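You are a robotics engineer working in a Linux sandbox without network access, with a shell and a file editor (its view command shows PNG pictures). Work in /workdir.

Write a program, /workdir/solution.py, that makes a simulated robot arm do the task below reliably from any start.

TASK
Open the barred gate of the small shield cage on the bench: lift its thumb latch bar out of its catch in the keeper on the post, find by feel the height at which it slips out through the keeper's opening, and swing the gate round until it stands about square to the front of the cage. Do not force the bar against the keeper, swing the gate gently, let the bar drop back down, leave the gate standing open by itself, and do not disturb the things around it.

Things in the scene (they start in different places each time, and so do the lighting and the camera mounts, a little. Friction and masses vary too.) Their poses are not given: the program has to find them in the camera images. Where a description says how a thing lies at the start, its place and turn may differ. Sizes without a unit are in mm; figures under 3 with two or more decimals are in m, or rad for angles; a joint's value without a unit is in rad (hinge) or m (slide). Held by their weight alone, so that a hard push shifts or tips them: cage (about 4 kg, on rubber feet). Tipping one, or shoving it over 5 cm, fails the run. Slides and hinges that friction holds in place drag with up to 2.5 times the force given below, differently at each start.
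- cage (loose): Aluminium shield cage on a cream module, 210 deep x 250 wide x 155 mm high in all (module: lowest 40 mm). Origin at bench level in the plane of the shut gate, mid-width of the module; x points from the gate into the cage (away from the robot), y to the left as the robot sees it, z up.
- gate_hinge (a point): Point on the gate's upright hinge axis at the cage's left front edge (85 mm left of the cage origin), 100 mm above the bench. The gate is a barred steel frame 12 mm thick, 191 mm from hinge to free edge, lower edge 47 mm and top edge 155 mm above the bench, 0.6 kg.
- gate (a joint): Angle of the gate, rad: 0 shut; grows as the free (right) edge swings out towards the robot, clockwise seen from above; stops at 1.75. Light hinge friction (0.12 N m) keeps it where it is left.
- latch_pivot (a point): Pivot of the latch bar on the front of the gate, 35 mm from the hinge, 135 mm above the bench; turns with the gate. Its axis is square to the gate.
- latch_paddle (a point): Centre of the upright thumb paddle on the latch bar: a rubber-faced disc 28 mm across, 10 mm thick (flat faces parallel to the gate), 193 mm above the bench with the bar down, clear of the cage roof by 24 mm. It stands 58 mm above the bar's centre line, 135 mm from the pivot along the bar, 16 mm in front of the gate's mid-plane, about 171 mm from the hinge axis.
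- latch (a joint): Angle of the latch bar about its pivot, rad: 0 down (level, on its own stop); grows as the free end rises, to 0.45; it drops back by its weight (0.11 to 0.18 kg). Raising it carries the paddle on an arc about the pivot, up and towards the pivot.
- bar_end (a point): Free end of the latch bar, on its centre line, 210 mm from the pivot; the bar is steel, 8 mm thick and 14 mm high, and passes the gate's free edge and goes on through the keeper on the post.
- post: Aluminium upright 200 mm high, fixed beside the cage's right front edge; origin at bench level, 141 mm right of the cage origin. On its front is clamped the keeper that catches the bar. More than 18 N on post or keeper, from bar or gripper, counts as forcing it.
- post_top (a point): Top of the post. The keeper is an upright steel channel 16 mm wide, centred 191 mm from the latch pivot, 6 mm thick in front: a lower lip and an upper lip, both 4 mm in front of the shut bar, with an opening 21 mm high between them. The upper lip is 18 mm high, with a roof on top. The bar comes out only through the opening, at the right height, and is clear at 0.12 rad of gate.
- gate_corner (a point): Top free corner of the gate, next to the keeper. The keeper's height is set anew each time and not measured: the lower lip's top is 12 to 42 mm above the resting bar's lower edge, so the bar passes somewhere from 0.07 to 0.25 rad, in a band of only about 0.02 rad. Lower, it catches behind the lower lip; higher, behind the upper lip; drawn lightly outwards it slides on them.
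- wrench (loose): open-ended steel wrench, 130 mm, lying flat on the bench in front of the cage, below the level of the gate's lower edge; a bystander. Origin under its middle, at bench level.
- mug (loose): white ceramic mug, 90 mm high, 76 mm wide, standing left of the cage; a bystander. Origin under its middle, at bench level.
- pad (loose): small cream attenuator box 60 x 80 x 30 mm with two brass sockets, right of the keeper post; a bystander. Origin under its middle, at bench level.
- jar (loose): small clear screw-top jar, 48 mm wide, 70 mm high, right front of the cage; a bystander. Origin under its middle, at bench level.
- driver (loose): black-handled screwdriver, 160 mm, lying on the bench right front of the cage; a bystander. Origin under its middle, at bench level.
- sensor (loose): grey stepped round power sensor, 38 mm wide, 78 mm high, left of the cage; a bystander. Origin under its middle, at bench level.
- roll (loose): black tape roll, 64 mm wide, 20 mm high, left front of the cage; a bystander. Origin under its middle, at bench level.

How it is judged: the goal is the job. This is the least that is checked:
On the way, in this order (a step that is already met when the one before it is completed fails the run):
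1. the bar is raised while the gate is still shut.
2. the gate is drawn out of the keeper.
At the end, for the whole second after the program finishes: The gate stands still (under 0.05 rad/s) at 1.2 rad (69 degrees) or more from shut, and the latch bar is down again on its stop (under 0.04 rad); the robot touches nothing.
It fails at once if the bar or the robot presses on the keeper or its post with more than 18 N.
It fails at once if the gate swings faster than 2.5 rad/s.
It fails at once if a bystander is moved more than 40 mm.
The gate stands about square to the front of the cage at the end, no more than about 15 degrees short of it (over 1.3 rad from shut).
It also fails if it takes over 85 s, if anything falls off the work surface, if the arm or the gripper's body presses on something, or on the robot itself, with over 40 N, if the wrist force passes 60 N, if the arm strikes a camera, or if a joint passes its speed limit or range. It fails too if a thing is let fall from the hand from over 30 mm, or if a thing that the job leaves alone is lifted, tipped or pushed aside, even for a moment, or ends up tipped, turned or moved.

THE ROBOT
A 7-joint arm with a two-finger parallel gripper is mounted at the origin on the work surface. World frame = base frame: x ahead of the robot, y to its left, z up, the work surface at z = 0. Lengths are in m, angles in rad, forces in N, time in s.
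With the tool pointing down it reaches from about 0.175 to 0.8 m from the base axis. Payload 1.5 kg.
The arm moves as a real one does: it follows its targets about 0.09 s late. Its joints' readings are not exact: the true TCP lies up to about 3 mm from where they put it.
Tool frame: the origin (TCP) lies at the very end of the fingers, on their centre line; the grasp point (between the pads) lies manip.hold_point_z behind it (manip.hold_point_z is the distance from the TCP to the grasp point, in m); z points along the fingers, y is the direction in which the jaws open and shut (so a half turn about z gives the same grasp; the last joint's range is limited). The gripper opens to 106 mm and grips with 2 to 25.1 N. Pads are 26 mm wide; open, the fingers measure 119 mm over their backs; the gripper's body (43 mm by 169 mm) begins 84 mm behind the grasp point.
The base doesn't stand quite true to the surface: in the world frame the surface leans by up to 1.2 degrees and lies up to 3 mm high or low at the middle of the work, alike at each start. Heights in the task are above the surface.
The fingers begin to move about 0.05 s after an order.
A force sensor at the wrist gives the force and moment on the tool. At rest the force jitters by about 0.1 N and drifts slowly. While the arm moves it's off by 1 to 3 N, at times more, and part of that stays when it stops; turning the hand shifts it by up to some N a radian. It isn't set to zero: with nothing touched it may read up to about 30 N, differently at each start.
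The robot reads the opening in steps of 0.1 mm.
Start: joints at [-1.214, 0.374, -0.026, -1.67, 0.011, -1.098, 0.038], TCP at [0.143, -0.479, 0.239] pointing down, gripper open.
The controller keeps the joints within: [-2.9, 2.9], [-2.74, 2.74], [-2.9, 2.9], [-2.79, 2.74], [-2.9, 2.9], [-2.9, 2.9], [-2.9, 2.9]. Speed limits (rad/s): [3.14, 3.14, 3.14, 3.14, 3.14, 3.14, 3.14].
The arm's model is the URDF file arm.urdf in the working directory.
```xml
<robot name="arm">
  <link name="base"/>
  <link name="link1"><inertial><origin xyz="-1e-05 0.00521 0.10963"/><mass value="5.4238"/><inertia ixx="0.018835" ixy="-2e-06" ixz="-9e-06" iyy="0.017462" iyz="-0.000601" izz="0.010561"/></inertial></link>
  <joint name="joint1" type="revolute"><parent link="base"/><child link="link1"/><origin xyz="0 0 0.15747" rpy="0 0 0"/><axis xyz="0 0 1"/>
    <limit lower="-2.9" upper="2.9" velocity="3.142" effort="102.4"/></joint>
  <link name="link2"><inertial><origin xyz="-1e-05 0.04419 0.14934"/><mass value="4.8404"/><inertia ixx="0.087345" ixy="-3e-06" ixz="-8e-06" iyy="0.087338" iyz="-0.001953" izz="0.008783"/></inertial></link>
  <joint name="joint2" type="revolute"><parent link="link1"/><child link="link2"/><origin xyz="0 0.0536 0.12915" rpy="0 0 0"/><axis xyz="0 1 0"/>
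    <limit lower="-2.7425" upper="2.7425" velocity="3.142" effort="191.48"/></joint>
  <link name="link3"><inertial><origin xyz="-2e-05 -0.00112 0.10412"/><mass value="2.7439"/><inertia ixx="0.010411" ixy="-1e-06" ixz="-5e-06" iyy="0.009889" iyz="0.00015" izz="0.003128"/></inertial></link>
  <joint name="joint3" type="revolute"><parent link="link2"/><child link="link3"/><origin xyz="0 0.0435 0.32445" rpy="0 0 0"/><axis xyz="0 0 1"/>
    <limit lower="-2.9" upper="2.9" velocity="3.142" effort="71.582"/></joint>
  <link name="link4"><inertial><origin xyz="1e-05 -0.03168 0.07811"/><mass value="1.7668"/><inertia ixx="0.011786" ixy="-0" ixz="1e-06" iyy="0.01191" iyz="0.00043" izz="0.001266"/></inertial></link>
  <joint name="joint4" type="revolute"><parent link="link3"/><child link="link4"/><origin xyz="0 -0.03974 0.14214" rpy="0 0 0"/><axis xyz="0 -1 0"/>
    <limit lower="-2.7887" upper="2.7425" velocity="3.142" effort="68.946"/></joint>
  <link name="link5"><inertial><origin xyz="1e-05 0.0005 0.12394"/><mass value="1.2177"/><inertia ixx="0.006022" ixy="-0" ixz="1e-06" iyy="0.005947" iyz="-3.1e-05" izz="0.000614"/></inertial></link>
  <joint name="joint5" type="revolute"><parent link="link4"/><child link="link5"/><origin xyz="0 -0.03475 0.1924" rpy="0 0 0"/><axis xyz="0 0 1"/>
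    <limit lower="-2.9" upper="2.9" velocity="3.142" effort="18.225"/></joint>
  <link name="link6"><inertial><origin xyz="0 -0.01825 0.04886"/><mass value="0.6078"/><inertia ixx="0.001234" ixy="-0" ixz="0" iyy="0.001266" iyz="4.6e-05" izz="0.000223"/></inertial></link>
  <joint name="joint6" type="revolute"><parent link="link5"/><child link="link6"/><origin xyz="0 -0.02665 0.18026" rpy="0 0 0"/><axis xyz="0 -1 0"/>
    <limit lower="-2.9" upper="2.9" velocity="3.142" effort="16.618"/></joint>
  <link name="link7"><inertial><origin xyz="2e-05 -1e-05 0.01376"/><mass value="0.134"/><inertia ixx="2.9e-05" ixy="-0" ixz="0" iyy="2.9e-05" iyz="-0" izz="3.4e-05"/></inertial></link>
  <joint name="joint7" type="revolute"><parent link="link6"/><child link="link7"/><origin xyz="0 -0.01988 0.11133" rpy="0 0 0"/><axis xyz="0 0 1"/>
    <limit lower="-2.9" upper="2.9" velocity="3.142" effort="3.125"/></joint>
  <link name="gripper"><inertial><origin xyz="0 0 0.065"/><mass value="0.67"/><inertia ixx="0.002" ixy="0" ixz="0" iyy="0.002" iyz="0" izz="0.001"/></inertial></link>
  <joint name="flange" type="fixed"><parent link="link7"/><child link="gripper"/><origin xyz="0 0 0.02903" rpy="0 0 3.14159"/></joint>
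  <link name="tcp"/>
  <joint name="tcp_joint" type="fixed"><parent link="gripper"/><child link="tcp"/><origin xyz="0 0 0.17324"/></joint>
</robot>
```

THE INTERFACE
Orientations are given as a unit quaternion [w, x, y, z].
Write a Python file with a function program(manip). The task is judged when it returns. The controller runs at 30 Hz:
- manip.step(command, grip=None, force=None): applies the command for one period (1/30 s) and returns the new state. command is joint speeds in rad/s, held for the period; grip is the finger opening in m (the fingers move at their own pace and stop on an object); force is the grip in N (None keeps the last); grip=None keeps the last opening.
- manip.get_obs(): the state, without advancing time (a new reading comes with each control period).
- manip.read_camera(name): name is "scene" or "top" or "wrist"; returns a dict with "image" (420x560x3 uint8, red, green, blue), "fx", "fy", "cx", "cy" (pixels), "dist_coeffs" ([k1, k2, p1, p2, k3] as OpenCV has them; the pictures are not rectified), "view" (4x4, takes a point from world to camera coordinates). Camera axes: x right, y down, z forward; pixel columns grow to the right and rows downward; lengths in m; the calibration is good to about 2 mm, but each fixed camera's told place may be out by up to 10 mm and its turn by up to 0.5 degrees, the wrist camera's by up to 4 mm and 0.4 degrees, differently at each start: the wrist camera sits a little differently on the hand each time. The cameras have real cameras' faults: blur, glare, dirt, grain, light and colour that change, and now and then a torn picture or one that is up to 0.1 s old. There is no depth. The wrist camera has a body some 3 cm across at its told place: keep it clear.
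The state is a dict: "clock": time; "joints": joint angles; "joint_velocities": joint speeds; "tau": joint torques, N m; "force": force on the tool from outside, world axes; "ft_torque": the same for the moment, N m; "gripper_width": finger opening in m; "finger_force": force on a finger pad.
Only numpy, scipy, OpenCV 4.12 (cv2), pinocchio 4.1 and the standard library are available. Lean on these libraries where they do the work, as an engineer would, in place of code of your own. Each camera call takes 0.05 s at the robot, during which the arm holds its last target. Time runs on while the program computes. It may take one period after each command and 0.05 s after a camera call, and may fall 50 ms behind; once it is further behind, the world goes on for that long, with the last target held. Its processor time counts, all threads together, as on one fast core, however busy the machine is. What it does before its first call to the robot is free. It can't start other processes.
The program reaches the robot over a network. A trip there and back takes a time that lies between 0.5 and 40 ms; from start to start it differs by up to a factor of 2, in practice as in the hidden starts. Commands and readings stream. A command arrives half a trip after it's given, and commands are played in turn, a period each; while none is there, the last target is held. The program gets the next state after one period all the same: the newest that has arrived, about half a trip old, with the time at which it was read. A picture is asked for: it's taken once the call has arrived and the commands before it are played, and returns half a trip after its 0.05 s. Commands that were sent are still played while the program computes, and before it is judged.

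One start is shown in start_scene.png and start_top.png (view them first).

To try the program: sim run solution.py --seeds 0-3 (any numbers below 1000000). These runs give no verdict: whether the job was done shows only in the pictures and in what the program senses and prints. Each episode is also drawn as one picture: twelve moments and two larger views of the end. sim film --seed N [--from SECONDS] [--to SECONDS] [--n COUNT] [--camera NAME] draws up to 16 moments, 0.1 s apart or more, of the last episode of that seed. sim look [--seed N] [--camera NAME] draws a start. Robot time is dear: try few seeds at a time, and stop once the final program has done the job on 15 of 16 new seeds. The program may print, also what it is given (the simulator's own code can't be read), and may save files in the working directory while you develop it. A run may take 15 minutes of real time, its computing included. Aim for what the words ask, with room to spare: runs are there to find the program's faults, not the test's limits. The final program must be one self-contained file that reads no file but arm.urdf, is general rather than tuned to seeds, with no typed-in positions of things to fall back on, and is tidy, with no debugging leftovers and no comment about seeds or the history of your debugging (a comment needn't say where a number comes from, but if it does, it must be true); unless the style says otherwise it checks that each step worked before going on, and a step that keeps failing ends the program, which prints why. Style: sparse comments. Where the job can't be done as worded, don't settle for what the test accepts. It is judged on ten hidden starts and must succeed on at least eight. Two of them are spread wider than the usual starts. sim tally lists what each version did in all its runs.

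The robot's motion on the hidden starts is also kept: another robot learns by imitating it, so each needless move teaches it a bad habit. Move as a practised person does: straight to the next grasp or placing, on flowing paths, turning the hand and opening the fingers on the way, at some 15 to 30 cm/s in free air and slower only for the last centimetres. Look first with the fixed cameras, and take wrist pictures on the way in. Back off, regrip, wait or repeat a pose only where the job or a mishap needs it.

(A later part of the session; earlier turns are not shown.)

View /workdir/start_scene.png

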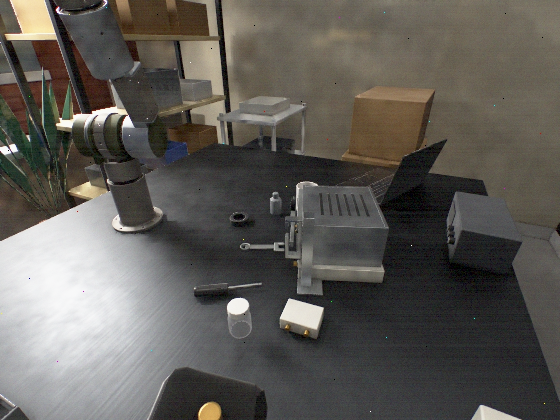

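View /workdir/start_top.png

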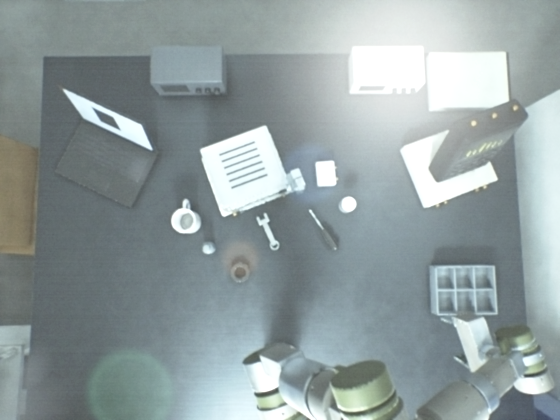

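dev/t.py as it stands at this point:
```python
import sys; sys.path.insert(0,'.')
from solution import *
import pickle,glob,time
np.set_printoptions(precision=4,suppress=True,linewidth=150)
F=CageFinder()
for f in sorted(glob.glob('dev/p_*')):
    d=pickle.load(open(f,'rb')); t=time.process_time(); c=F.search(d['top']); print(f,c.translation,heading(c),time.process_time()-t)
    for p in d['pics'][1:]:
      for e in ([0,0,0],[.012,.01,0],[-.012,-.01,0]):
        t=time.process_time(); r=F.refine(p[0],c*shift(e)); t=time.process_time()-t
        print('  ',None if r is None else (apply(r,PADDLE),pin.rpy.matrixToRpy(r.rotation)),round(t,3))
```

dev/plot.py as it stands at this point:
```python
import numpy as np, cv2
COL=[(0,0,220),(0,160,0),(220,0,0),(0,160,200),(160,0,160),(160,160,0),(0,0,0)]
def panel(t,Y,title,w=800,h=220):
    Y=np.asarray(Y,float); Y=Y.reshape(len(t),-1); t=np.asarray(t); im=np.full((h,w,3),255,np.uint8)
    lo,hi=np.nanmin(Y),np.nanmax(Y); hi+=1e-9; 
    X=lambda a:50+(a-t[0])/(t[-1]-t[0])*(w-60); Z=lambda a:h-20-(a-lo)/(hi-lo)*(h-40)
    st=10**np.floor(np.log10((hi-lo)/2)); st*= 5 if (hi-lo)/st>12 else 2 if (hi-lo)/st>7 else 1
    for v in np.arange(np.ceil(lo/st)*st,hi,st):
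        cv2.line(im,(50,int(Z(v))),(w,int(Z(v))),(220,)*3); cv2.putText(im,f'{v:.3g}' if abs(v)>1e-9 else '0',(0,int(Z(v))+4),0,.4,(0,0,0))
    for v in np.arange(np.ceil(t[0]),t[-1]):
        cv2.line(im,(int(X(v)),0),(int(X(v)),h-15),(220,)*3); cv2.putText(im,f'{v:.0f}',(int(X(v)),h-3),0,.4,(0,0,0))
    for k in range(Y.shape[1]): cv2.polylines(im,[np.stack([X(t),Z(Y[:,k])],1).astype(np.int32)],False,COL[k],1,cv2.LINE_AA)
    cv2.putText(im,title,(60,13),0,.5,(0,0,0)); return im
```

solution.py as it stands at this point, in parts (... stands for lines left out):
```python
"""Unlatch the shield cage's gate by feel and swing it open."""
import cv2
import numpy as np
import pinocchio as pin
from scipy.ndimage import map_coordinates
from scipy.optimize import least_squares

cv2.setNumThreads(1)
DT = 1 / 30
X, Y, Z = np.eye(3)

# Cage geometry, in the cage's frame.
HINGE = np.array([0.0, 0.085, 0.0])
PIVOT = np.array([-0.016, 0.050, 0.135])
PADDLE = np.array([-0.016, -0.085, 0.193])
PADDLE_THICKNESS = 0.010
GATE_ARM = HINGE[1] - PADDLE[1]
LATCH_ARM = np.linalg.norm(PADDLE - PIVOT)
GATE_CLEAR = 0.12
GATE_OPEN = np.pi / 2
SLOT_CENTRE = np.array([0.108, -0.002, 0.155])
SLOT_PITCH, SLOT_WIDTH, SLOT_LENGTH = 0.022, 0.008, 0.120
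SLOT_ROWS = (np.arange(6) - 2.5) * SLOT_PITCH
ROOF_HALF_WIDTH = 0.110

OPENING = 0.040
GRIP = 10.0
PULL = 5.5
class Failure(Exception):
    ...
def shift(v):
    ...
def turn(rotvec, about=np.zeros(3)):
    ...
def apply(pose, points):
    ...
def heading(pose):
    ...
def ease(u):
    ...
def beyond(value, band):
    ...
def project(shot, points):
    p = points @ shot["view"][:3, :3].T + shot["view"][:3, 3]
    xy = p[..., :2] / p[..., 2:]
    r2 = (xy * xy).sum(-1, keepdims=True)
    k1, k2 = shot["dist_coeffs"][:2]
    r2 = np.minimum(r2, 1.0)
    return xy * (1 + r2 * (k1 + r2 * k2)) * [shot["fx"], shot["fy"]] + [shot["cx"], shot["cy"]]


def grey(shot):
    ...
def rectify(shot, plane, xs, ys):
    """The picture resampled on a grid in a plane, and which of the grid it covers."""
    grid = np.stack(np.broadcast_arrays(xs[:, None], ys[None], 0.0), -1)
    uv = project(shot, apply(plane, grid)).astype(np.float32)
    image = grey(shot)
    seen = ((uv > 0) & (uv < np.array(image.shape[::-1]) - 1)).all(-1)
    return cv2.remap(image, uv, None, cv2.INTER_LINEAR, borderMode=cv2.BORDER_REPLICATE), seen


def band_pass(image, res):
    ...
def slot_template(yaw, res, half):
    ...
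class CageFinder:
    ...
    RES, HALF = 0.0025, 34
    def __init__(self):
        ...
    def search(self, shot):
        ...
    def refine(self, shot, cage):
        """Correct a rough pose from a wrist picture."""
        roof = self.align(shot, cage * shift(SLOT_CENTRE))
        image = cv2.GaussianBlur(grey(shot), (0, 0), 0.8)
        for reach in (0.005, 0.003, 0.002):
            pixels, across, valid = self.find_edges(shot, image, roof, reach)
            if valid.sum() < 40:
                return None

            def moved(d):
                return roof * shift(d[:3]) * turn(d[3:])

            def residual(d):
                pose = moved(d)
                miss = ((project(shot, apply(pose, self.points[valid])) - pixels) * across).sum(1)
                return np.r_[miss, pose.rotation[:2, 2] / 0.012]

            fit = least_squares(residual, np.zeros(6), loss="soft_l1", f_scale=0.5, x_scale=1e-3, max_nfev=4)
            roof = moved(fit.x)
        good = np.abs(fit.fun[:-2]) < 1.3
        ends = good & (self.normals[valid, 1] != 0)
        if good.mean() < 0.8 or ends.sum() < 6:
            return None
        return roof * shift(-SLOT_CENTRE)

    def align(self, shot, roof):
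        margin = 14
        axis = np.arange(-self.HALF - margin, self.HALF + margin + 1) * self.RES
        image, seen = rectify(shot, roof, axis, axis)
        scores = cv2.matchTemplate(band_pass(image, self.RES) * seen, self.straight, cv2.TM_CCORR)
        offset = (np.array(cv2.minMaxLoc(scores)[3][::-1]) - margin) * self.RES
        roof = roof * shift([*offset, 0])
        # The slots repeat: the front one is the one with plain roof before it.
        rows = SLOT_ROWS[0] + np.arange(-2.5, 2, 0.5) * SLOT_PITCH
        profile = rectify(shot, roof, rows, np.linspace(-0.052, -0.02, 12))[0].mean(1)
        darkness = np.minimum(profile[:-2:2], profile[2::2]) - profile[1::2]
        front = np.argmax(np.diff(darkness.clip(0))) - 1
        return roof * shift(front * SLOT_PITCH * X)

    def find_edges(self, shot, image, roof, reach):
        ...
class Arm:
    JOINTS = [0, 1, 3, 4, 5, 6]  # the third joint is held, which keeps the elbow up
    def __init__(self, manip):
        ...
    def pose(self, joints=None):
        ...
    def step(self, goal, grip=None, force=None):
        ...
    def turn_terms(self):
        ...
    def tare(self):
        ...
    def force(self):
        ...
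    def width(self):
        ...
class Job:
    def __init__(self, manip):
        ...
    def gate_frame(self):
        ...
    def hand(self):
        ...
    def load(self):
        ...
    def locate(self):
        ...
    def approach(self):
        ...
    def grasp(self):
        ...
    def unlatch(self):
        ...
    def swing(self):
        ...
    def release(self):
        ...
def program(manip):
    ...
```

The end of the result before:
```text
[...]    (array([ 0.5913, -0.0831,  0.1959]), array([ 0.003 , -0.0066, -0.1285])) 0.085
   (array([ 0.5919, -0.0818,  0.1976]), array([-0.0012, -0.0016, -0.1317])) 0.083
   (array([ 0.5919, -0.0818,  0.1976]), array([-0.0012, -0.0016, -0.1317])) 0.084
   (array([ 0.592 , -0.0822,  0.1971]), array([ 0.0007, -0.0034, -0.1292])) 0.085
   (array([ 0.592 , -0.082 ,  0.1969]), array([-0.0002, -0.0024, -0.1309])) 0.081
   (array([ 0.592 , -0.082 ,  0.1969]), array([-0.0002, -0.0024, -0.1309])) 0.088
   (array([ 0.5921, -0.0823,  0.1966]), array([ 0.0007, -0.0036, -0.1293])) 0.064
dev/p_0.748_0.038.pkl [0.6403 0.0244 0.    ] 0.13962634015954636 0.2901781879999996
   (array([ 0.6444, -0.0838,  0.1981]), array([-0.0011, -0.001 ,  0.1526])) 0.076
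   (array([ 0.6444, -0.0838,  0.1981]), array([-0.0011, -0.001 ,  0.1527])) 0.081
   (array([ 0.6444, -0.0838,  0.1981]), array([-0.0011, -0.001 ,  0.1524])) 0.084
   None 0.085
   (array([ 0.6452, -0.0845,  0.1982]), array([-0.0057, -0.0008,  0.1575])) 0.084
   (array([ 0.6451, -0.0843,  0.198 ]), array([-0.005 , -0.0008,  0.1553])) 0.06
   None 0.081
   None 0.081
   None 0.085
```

```bash
cd /workdir; sed -i 's/np.diff(darkness.clip(0))/np.diff(darkness.clip(0, 0.3 * abs(darkness.max())))/' solution.py
cat > dev/v.py <<'E'
import sys; sys.path.insert(0,'.')
from solution import *
def vis(F,shot,cage):
    rec=[]; fe=F.find_edges
    def w(*a): r=fe(*a); rec.append((a[2],r)); return r
    F.find_edges=w; r=F.refine(shot,cage); del F.find_edges
    im=cv2.resize(shot['image'][...,::-1],None,fx=2,fy=2,interpolation=cv2.INTER_CUBIC)
    for p in project(shot,apply(rec[0][0],F.points)): cv2.circle(im,tuple((p*2+.5).astype(int)),1,(255,0,0),-1)
    roof,(px,ac,va)=rec[-1]; roof=roof if r is None else r*shift(SLOT_CENTRE)
    miss=((project(shot,apply(roof,F.points[va]))-px)*ac).sum(1)
    for p,e in zip(px,miss): cv2.circle(im,tuple((p*2+.5).astype(int)),2,(0,200,0) if abs(e)<1.3 else (0,0,255),-1)
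    a=np.linspace(0,6.29,30)
    for u in(-.005,.005): cv2.polylines(im,[(2*project(shot,apply(roof*shift(-SLOT_CENTRE),PADDLE+np.stack([0*a+u,.014*np.cos(a),.014*np.sin(a)],1)))+.5).astype(np.int32)],False,(0,255,255))
    cv2.putText(im,'FAIL' if r is None else 'ok',(420,30),0,1,(0,0,255),2)
    return im[:600,400:]
if __name__=='__main__':
    import pickle,glob
    F=CageFinder(); rows=[]
    for f in sorted(glob.glob('dev/p_*')):
        d=pickle.load(open(f,'rb')); c=F.search(d['top'])
        rows.append(np.hstack([vis(F,p[0],c) for p in d['pics'][1:]]))
    cv2.imwrite('dev/m.png',np.vstack(rows))
E
python3 dev/v.py
```

View /workdir/dev/m.png

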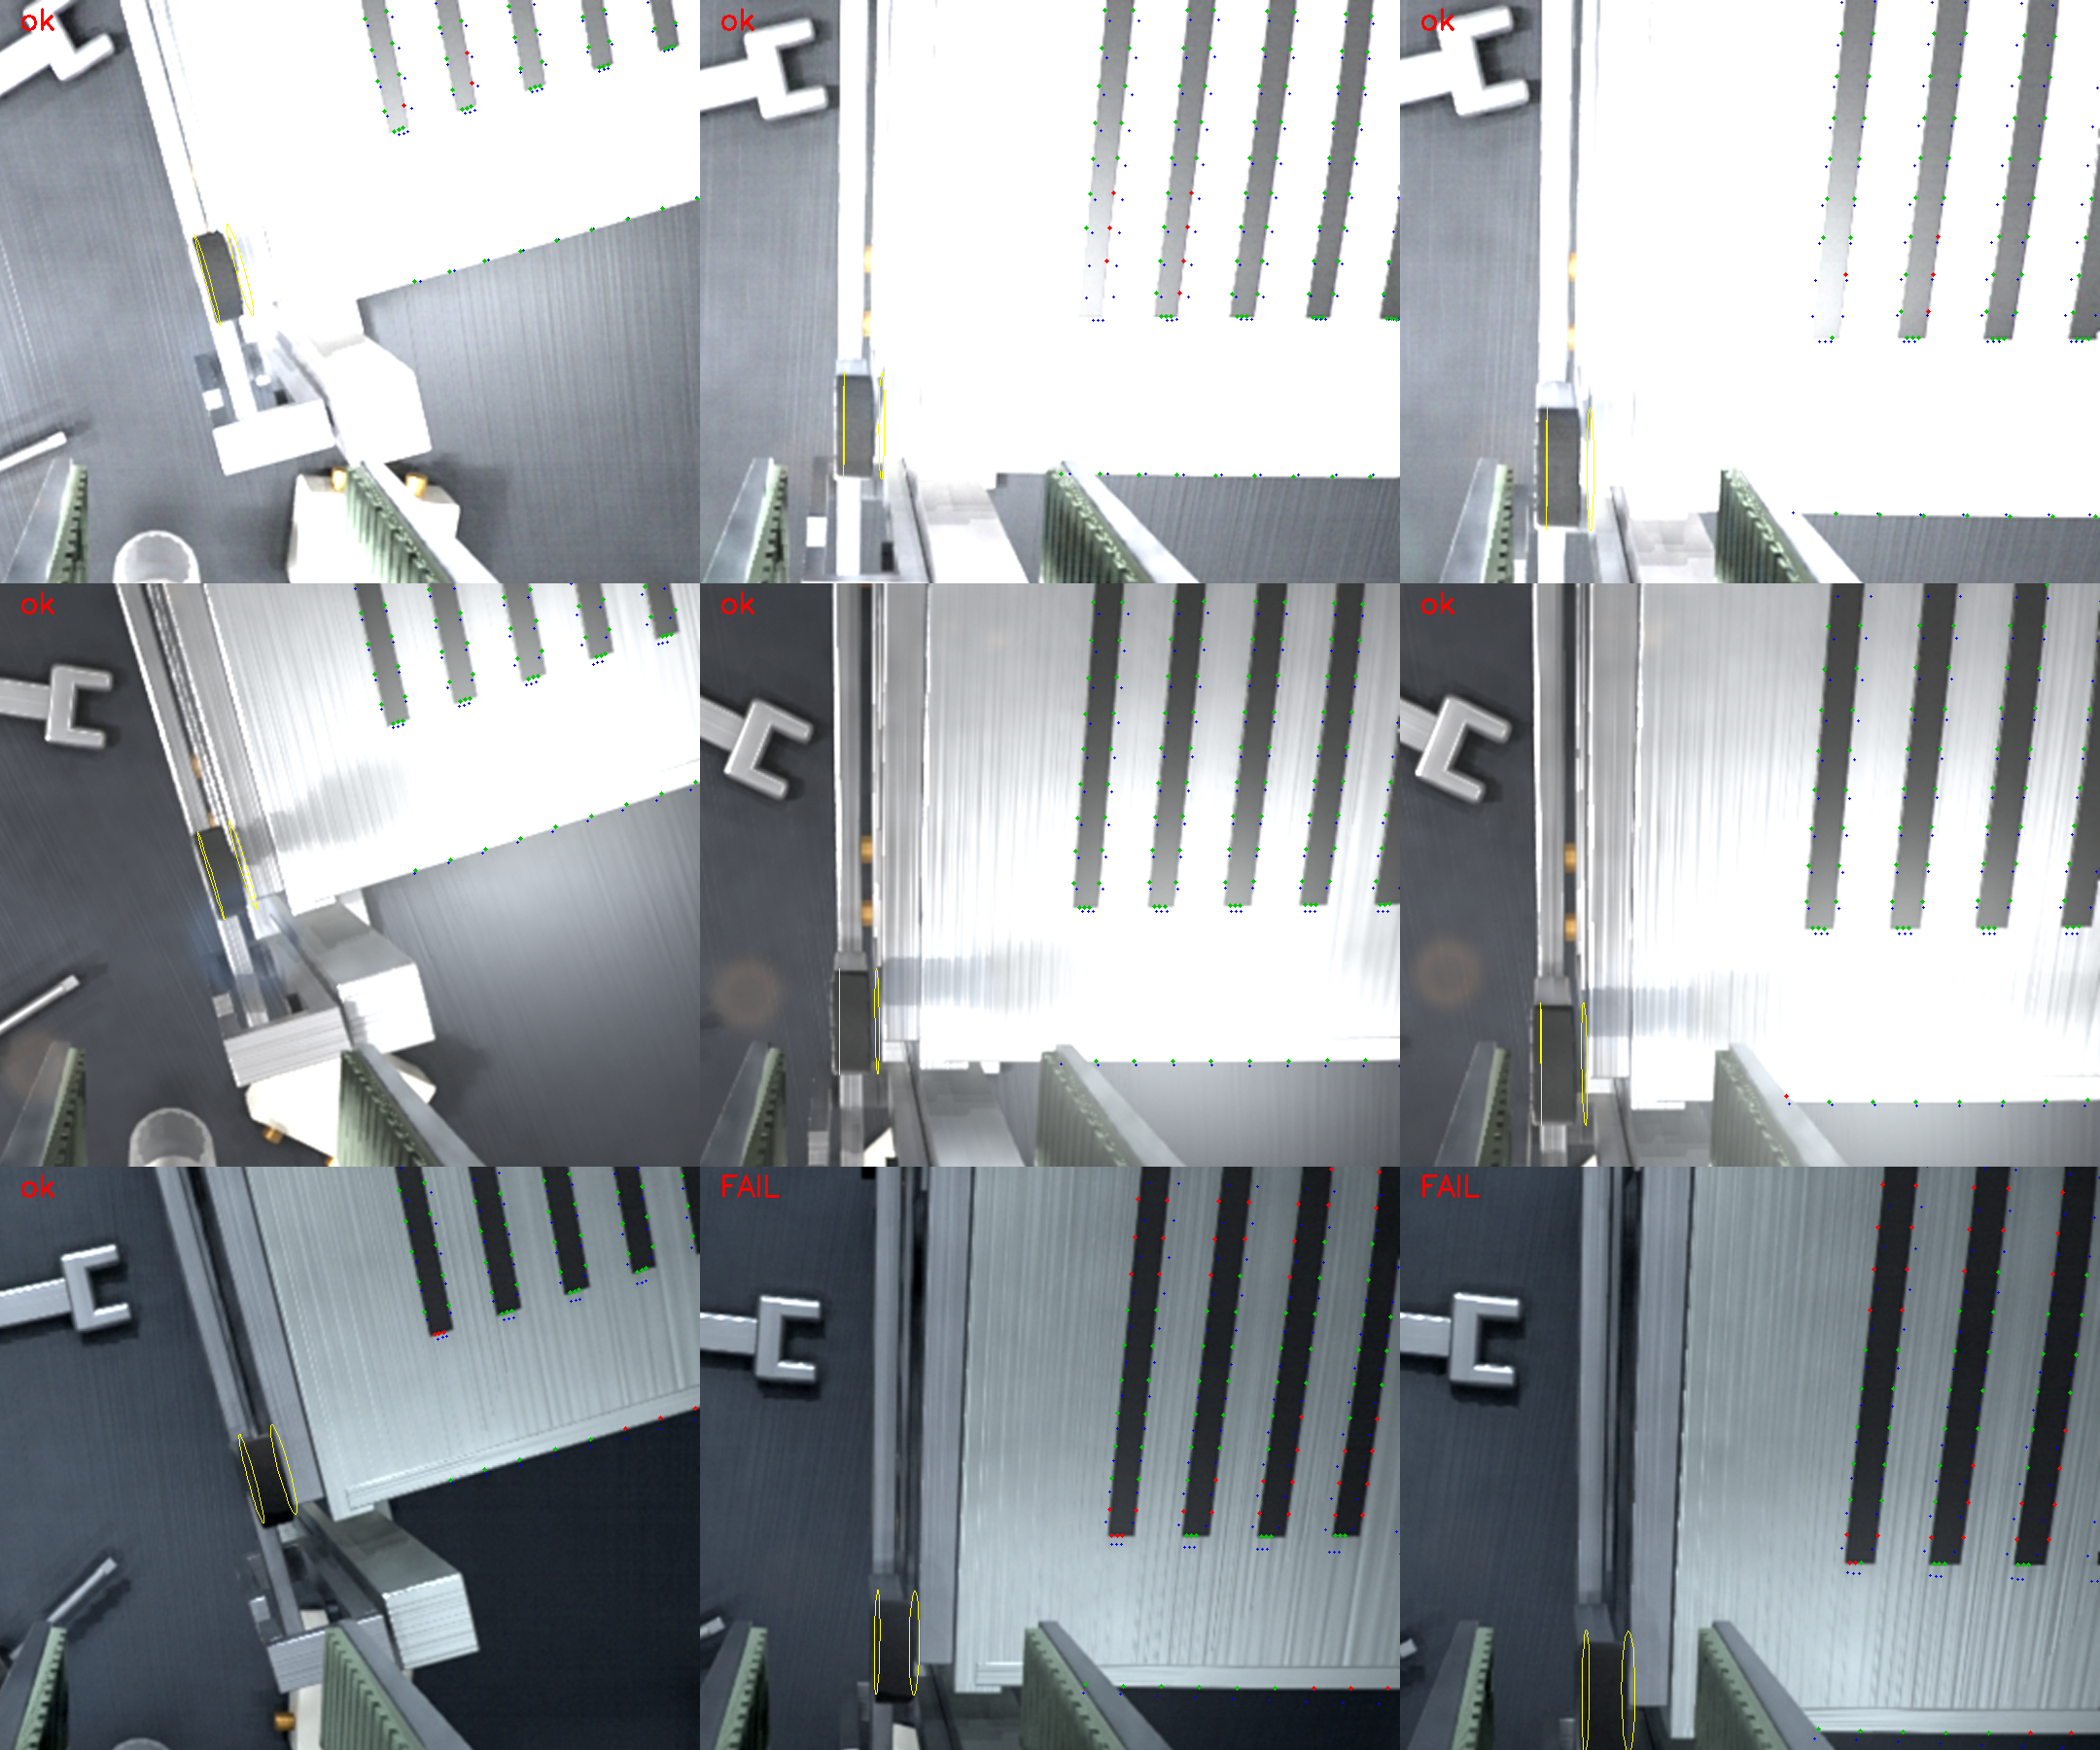

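```bash
cd /workdir; python3 - <<'E'
s=open('solution.py').read()
a=s.index("        for reach in (0.005"); b=s.index("    def align")
s=s[:a]+'''        for reach in (0.005, 0.003, 0.002):
            pixels, across, valid = self.find_edges(shot, image, roof, reach)
            if valid.sum() < 40:
                return None

            def residual(d):
                pose = roof * shift(d[:3]) * turn(d[3:6])
                # The last unknown is how far glare spreads the bright side of every edge.
                points = apply(pose, self.points[valid] + d[6] * self.normals[valid])
                return np.r_[((project(shot, points) - pixels) * across).sum(1), pose.rotation[:2, 2] / 0.01]

            initial = miss = residual(np.zeros(7))
            jacobian = approx_fprime(np.zeros(7), residual, 1e-6)
            weight = np.ones_like(miss)
            for _ in range(5):
                d = np.linalg.lstsq(jacobian * weight[:, None], -initial * weight, rcond=None)[0]
                miss = initial + jacobian @ d
                weight[:-2] = 1 / np.hypot(1, miss[:-2] / 0.5)
            roof = roof * shift(d[:3]) * turn(d[3:6])
        good = np.abs(miss[:-2]) < 1.0
        ends = good & (self.normals[valid, 1] != 0)
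        if good.mean() < 0.8 or ends.sum() < 6:
            return None
        return roof * shift(-SLOT_CENTRE)

'''+s[b:]
s=s.replace("import least_squares","import approx_fprime").replace("[0.108, -0.002, 0.155]","[0.109, -0.001, 0.155]")
s=s.replace("np.linspace(-0.052, -0.02, 12)","np.linspace(-0.052, 0.01, 20)")
s=s.replace("""    image = grey(shot)
    seen = ((uv > 0) & (uv < np.array(image.shape[::-1]) - 1)).all(-1)
""","""    image = grey(shot)
    seen = cv2.inRange(uv, (0, 0), (image.shape[1] - 1, image.shape[0] - 1)) > 0
""")
s=s.replace("""    xy = p[..., :2] / p[..., 2:]
    r2 = (xy * xy).sum(-1, keepdims=True)
    k1, k2 = shot["dist_coeffs"][:2]
    r2 = np.minimum(r2, 1.0)
    return xy * (1 + r2 * (k1 + r2 * k2)) * [shot["fx"], shot["fy"]] + [shot["cx"], shot["cy"]]
""","""    x, y = p[..., 0] / p[..., 2], p[..., 1] / p[..., 2]
    r2 = np.minimum(x * x + y * y, 1.0)
    k1, k2 = shot["dist_coeffs"][:2]
    gain = 1 + r2 * (k1 + r2 * k2)
    return np.stack([shot["fx"] * x * gain + shot["cx"], shot["fy"] * y * gain + shot["cy"]], -1)
""")
open('solution.py','w').write(s)
E
OMP_NUM_THREADS=1 python3 dev/t.py
cat > dev/run.sh <<'E'
cd /workdir; cat solution.py dev/wrap.py > dev/logged.py; sim run dev/logged.py --seeds $1
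E
cat > dev/show.py <<'E'
import sys; sys.path.insert(0,'dev'); sys.path.insert(0,'.')
from plot import *; from solution import *; import pickle,glob,os
m=pin.buildModelFromUrdf('arm.urdf'); d=m.createData(); fid=m.getFrameId('tcp')
def fk(q):
    pin.framesForwardKinematics(m,d,q); return d.oMf[fid].copy()
def load(f,t0=0):
    L=[l for l in pickle.load(open(f,'rb'))['log'] if l['o']['clock']>t0]; R={k:[] for k in 't F M e w ff gate latch give ph v'.split()}
    for l in L:
        o=l['o']; T=fk(o['joints']); G=pin.SE3(l['cage'])*turn(-l['gate']*Z,HINGE)
        R['t'].append(o['clock']); R['F'].append(G.rotation.T@(o['force']-np.r_[1,T.rotation[:2,0]]@l['off'])*(np.abs(l['off']).sum()>0))
        R['M'].append(G.rotation.T@o['ft_torque']); R['e'].append(1e3*G.rotation.T@(fk(l['q']).translation-T.translation))
        R['w'].append(o['gripper_width']*1e3); R['ff'].append(o['finger_force']); R['v'].append(T.translation)
        for k in('gate','latch','give','ph'): R[k].append(l[k])
    R={k:np.array(v) for k,v in R.items()}; R['v']=np.linalg.norm(np.gradient(R['v'],R['t']+1e-6*np.arange(len(L)),axis=0),axis=1); return R
if __name__=='__main__':
    n=int(sys.argv[1]); fs=sys.argv[2:] or sorted(glob.glob('dev/r_*'),key=os.path.getmtime)[-n:]; cols=[]; w=min(1400,2000//len(fs))
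    for f in fs:
        R=load(f); t=R['t']
        cols.append(np.vstack([panel(t,R['F'],'F '+f,w,300),panel(t,np.c_[R['w'].clip(0,20),R['ff']],'width, ff',w,170),panel(t,np.c_[R['gate'].clip(0,.13)*170,R['latch']*100],'gate mm, latch*100',w),panel(t,R['give']*1e3,'give',w,150),panel(t,R['M']-R['M'][R['ph']=='approach'][-1],'M',w,170),panel(t,R['v'],'speed',w,150)]))
    cv2.imwrite('dev/m.png',np.hstack(cols))
E
```

```bash
cd /workdir; bash dev/run.sh 0-1; python3 dev/show.py 2
```

View /workdir/dev/m.png

```text
dev/p_0.728_0.008.pkl [0.6187 0.0009 0.    ] 0.06981317007977318 0.225649451
   (array([ 0.6012, -0.0912,  0.1957]), array([ 0.0021, -0.0043,  0.0617])) 0.036
   (array([ 0.6012, -0.0912,  0.1957]), array([ 0.0021, -0.0043,  0.0617])) 0.03
   (array([ 0.6012, -0.0912,  0.1957]), array([ 0.0021, -0.0043,  0.0617])) 0.031
   (array([ 0.6023, -0.0914,  0.1959]), array([ 0.006 , -0.007 ,  0.0649])) 0.033
   (array([ 0.6023, -0.0914,  0.1959]), array([ 0.006 , -0.007 ,  0.0649])) 0.033
   (array([ 0.6023, -0.0914,  0.1959]), array([ 0.006 , -0.007 ,  0.0649])) 0.034
   (array([ 0.6029, -0.0916,  0.1956]), array([ 0.0067, -0.0067,  0.0671])) 0.029
   (array([ 0.6029, -0.0916,  0.1956]), array([ 0.0067, -0.0067,  0.0671])) 0.019
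   None 0.018
dev/p_0.735_-0.010.pkl [0.6272 0.0062 0.    ] -0.13962634015954636 0.1395307950000002
   (array([ 0.5902, -0.0838,  0.1964]), array([ 0.0021, -0.0043, -0.1291])) 0.022
   (array([ 0.5902, -0.0838,  0.1964]), array([ 0.0021, -0.0043, -0.1291])) 0.021
   (array([ 0.5902, -0.0838,  0.1964]), array([ 0.0021, -0.0043, -0.1291])) 0.02
   (array([ 0.591 , -0.0838,  0.1961]), array([ 0.0056, -0.0069, -0.1265])) 0.02
   (array([ 0.591 , -0.0838,  0.1961]), array([ 0.0056, -0.0069, -0.1265])) 0.022
   (array([ 0.591 , -0.0838,  0.1961]), array([ 0.0056, -0.0069, -0.1265])) 0.021
   (array([ 0.5911, -0.0839,  0.1958]), array([ 0.0059, -0.0071, -0.1252])) 0.023
   (array([ 0.5911, -0.0839,  0.1958]), array([ 0.0059, -0.0071, -0.1252])) 0.022
   (array([ 0.5911, -0.0838,  0.1958]), array([ 0.0056, -0.007 , -0.1256])) 0.024
dev/p_0.748_0.038.pkl [0.6394 0.0233 0.    ] 0.13962634015954636 0.13302147700000022
   (array([ 0.6453, -0.0873,  0.1964]), array([ 0.0025, -0.0054,  0.1749])) 0.024
   (array([ 0.6453, -0.0873,  0.1964]), array([ 0.0025, -0.0054,  0.1749])) 0.021
   (array([ 0.6453, -0.0873,  0.1964]), array([ 0.0025, -0.0054,  0.1749])) 0.02
   (array([ 0.6461, -0.0882,  0.1969]), array([ 0.0053, -0.0062,  0.1777])) 0.021
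   (array([ 0.6461, -0.0882,  0.1969]), array([ 0.0053, -0.0062,  0.1777])) 0.022
   (array([ 0.6461, -0.0882,  0.1969]), array([ 0.0053, -0.0062,  0.1778])) 0.02
   (array([ 0.6464, -0.0881,  0.1962]), array([ 0.0045, -0.0073,  0.1776])) 0.021
   (array([ 0.6464, -0.0881,  0.1962]), array([ 0.0045, -0.0073,  0.1776])) 0.019
   (array([ 0.6464, -0.0881,  0.1962]), array([ 0.0045, -0.0073,  0.1776])) 0.018
```

```text
seed 0: ran (16.33 s)
  peaks (forces smoothed over 0.04 s; joint_speed as a share of its limit): {'wrist_N': 6.45, 'joint_speed': 0.45}
  printed:
    look 0.12437993289380087 [-0.007  -0.0038  0.0064 -0.0027  0.0053 -0.0053] [ 0.6112 -0.0034  0.0061] [-0.0023  0.0055  0.0645]
    out at 0.09146222083046165
    give [ 0.          0.00228512 -0.0001437 ]
    dev/r_5e88fb24.pkl
seed 1: ran (17.53 s)
  peaks (forces smoothed over 0.04 s; joint_speed as a share of its limit): {'wrist_N': 5.86, 'joint_speed': 0.44}
  printed:
    look 0.12691679685254256 [ 0.0093 -0.0223  0.0078 -0.0025  0.0039  0.0301] [0.6454 0.0007 0.0076] [-0.0018  0.0042  0.1697]
    look 0.06441108327814483 [ 0.0106 -0.0245  0.0041  0.0006 -0.0036  0.036 ] [ 0.6476 -0.001   0.0041] [ 0.     -0.0036  0.1756]
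    out at 0.17577384479761027
    give [ 0.          0.00044396 -0.00028299]
    dev/r_761d98f4.pkl
seed 0 drawn, picture: /workdir/pics/film_7_0.png
seed 1 drawn, picture: /workdir/pics/film_7_1.png
2 run
```

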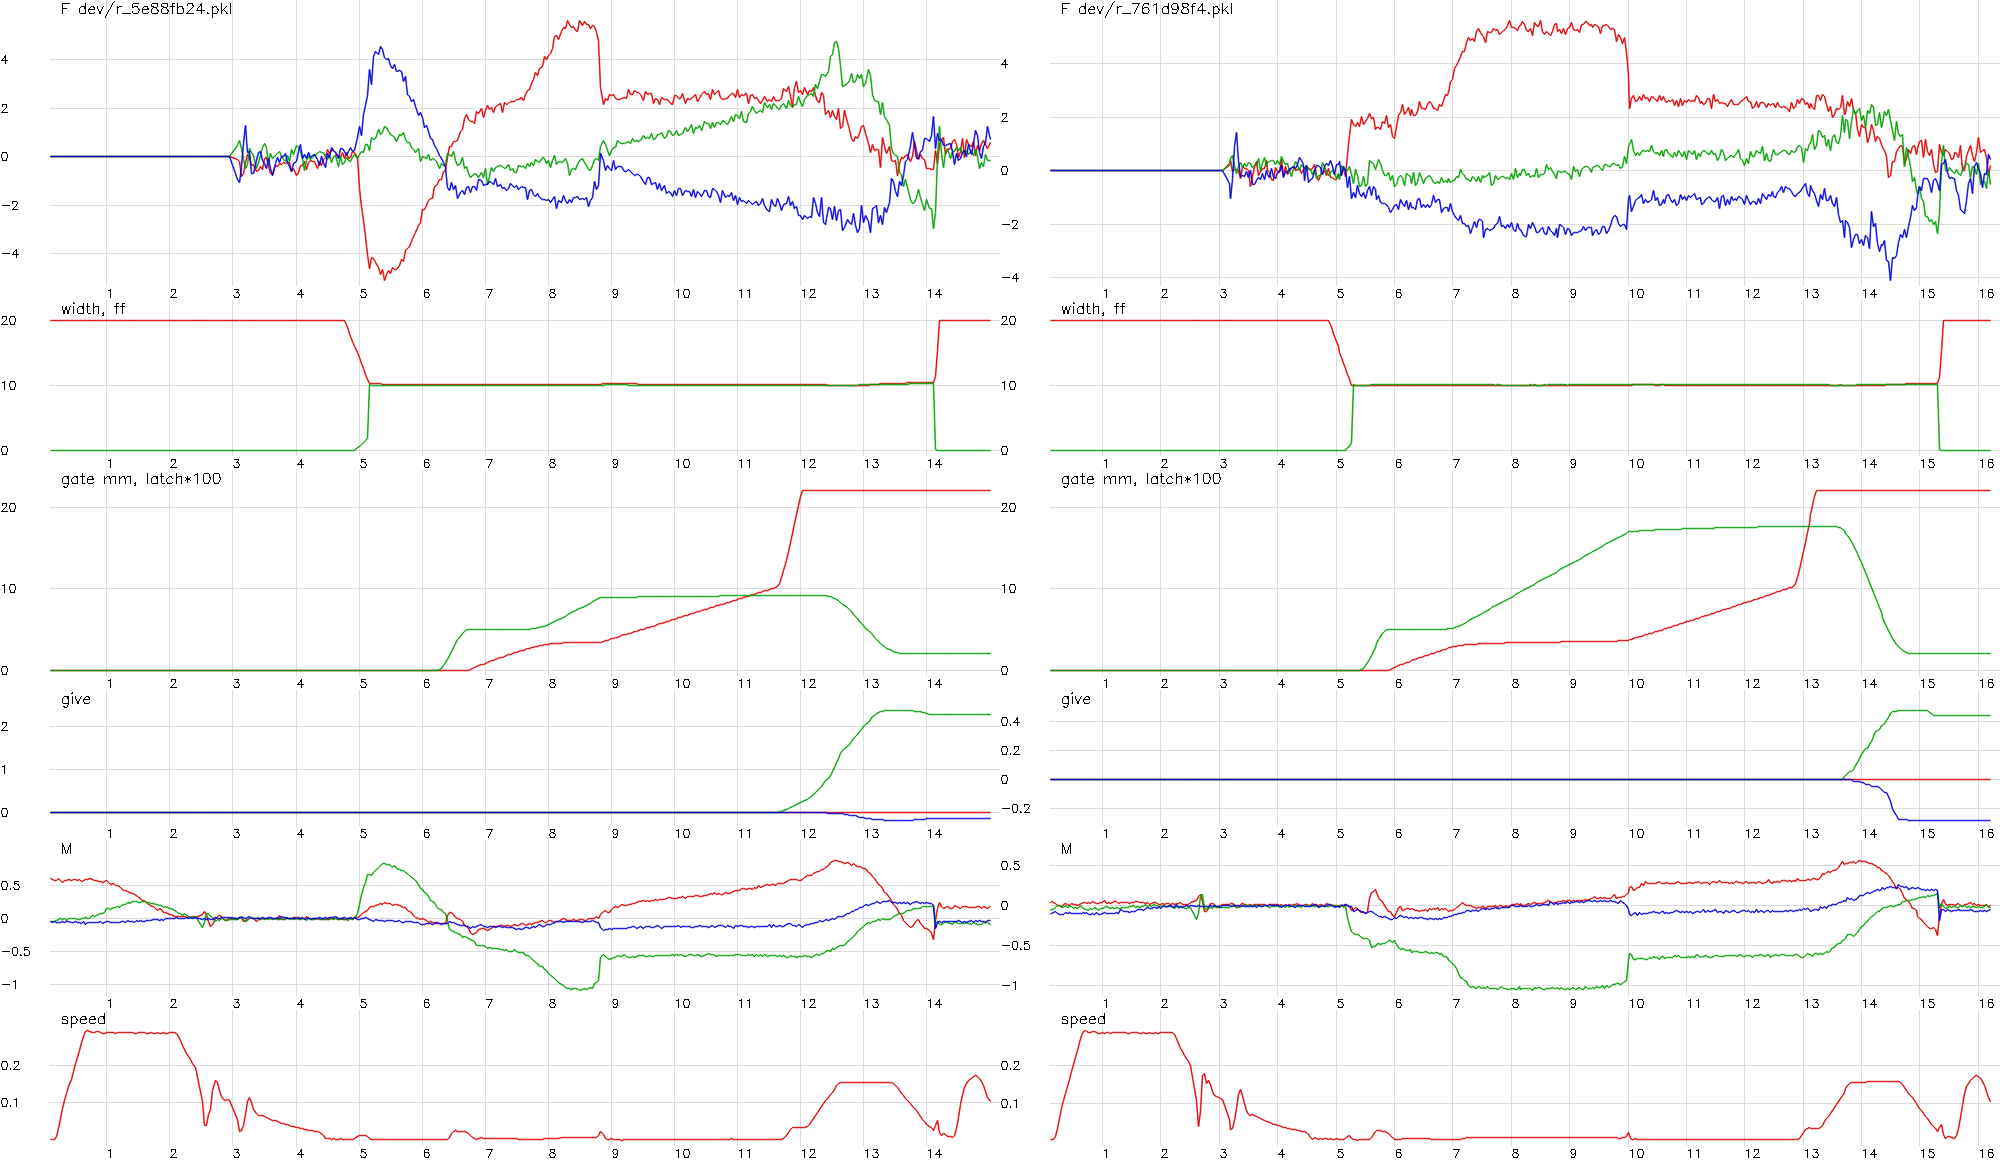

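View /workdir/pics/film_7_0.png

```bash
cd /workdir; cat > dev/v2.py <<'E'
import sys; sys.path.insert(0,'dev')
from v import *; import pickle,glob,os
F=CageFinder(); rows=[]
fs=sys.argv[2:] or sorted(glob.glob('dev/r_*'),key=os.path.getmtime)[-int(sys.argv[1]):]
ims=[vis(F,c,pin.SE3(cage)) for f in fs for n,c,o,cage in pickle.load(open(f,'rb'))['pics'] if n=='wrist']
k=2 if len(ims)<=4 else 4
while len(ims)%k: ims.append(ims[0]*0)
im=np.vstack([np.hstack(ims[i:i+k]) for i in range(0,len(ims),k)])
cv2.imwrite('dev/m2.png',im if k==2 else cv2.resize(im,None,fx=.7,fy=.7,interpolation=cv2.INTER_AREA))
E
python3 dev/v2.py 2
```

View /workdir/dev/m2.png

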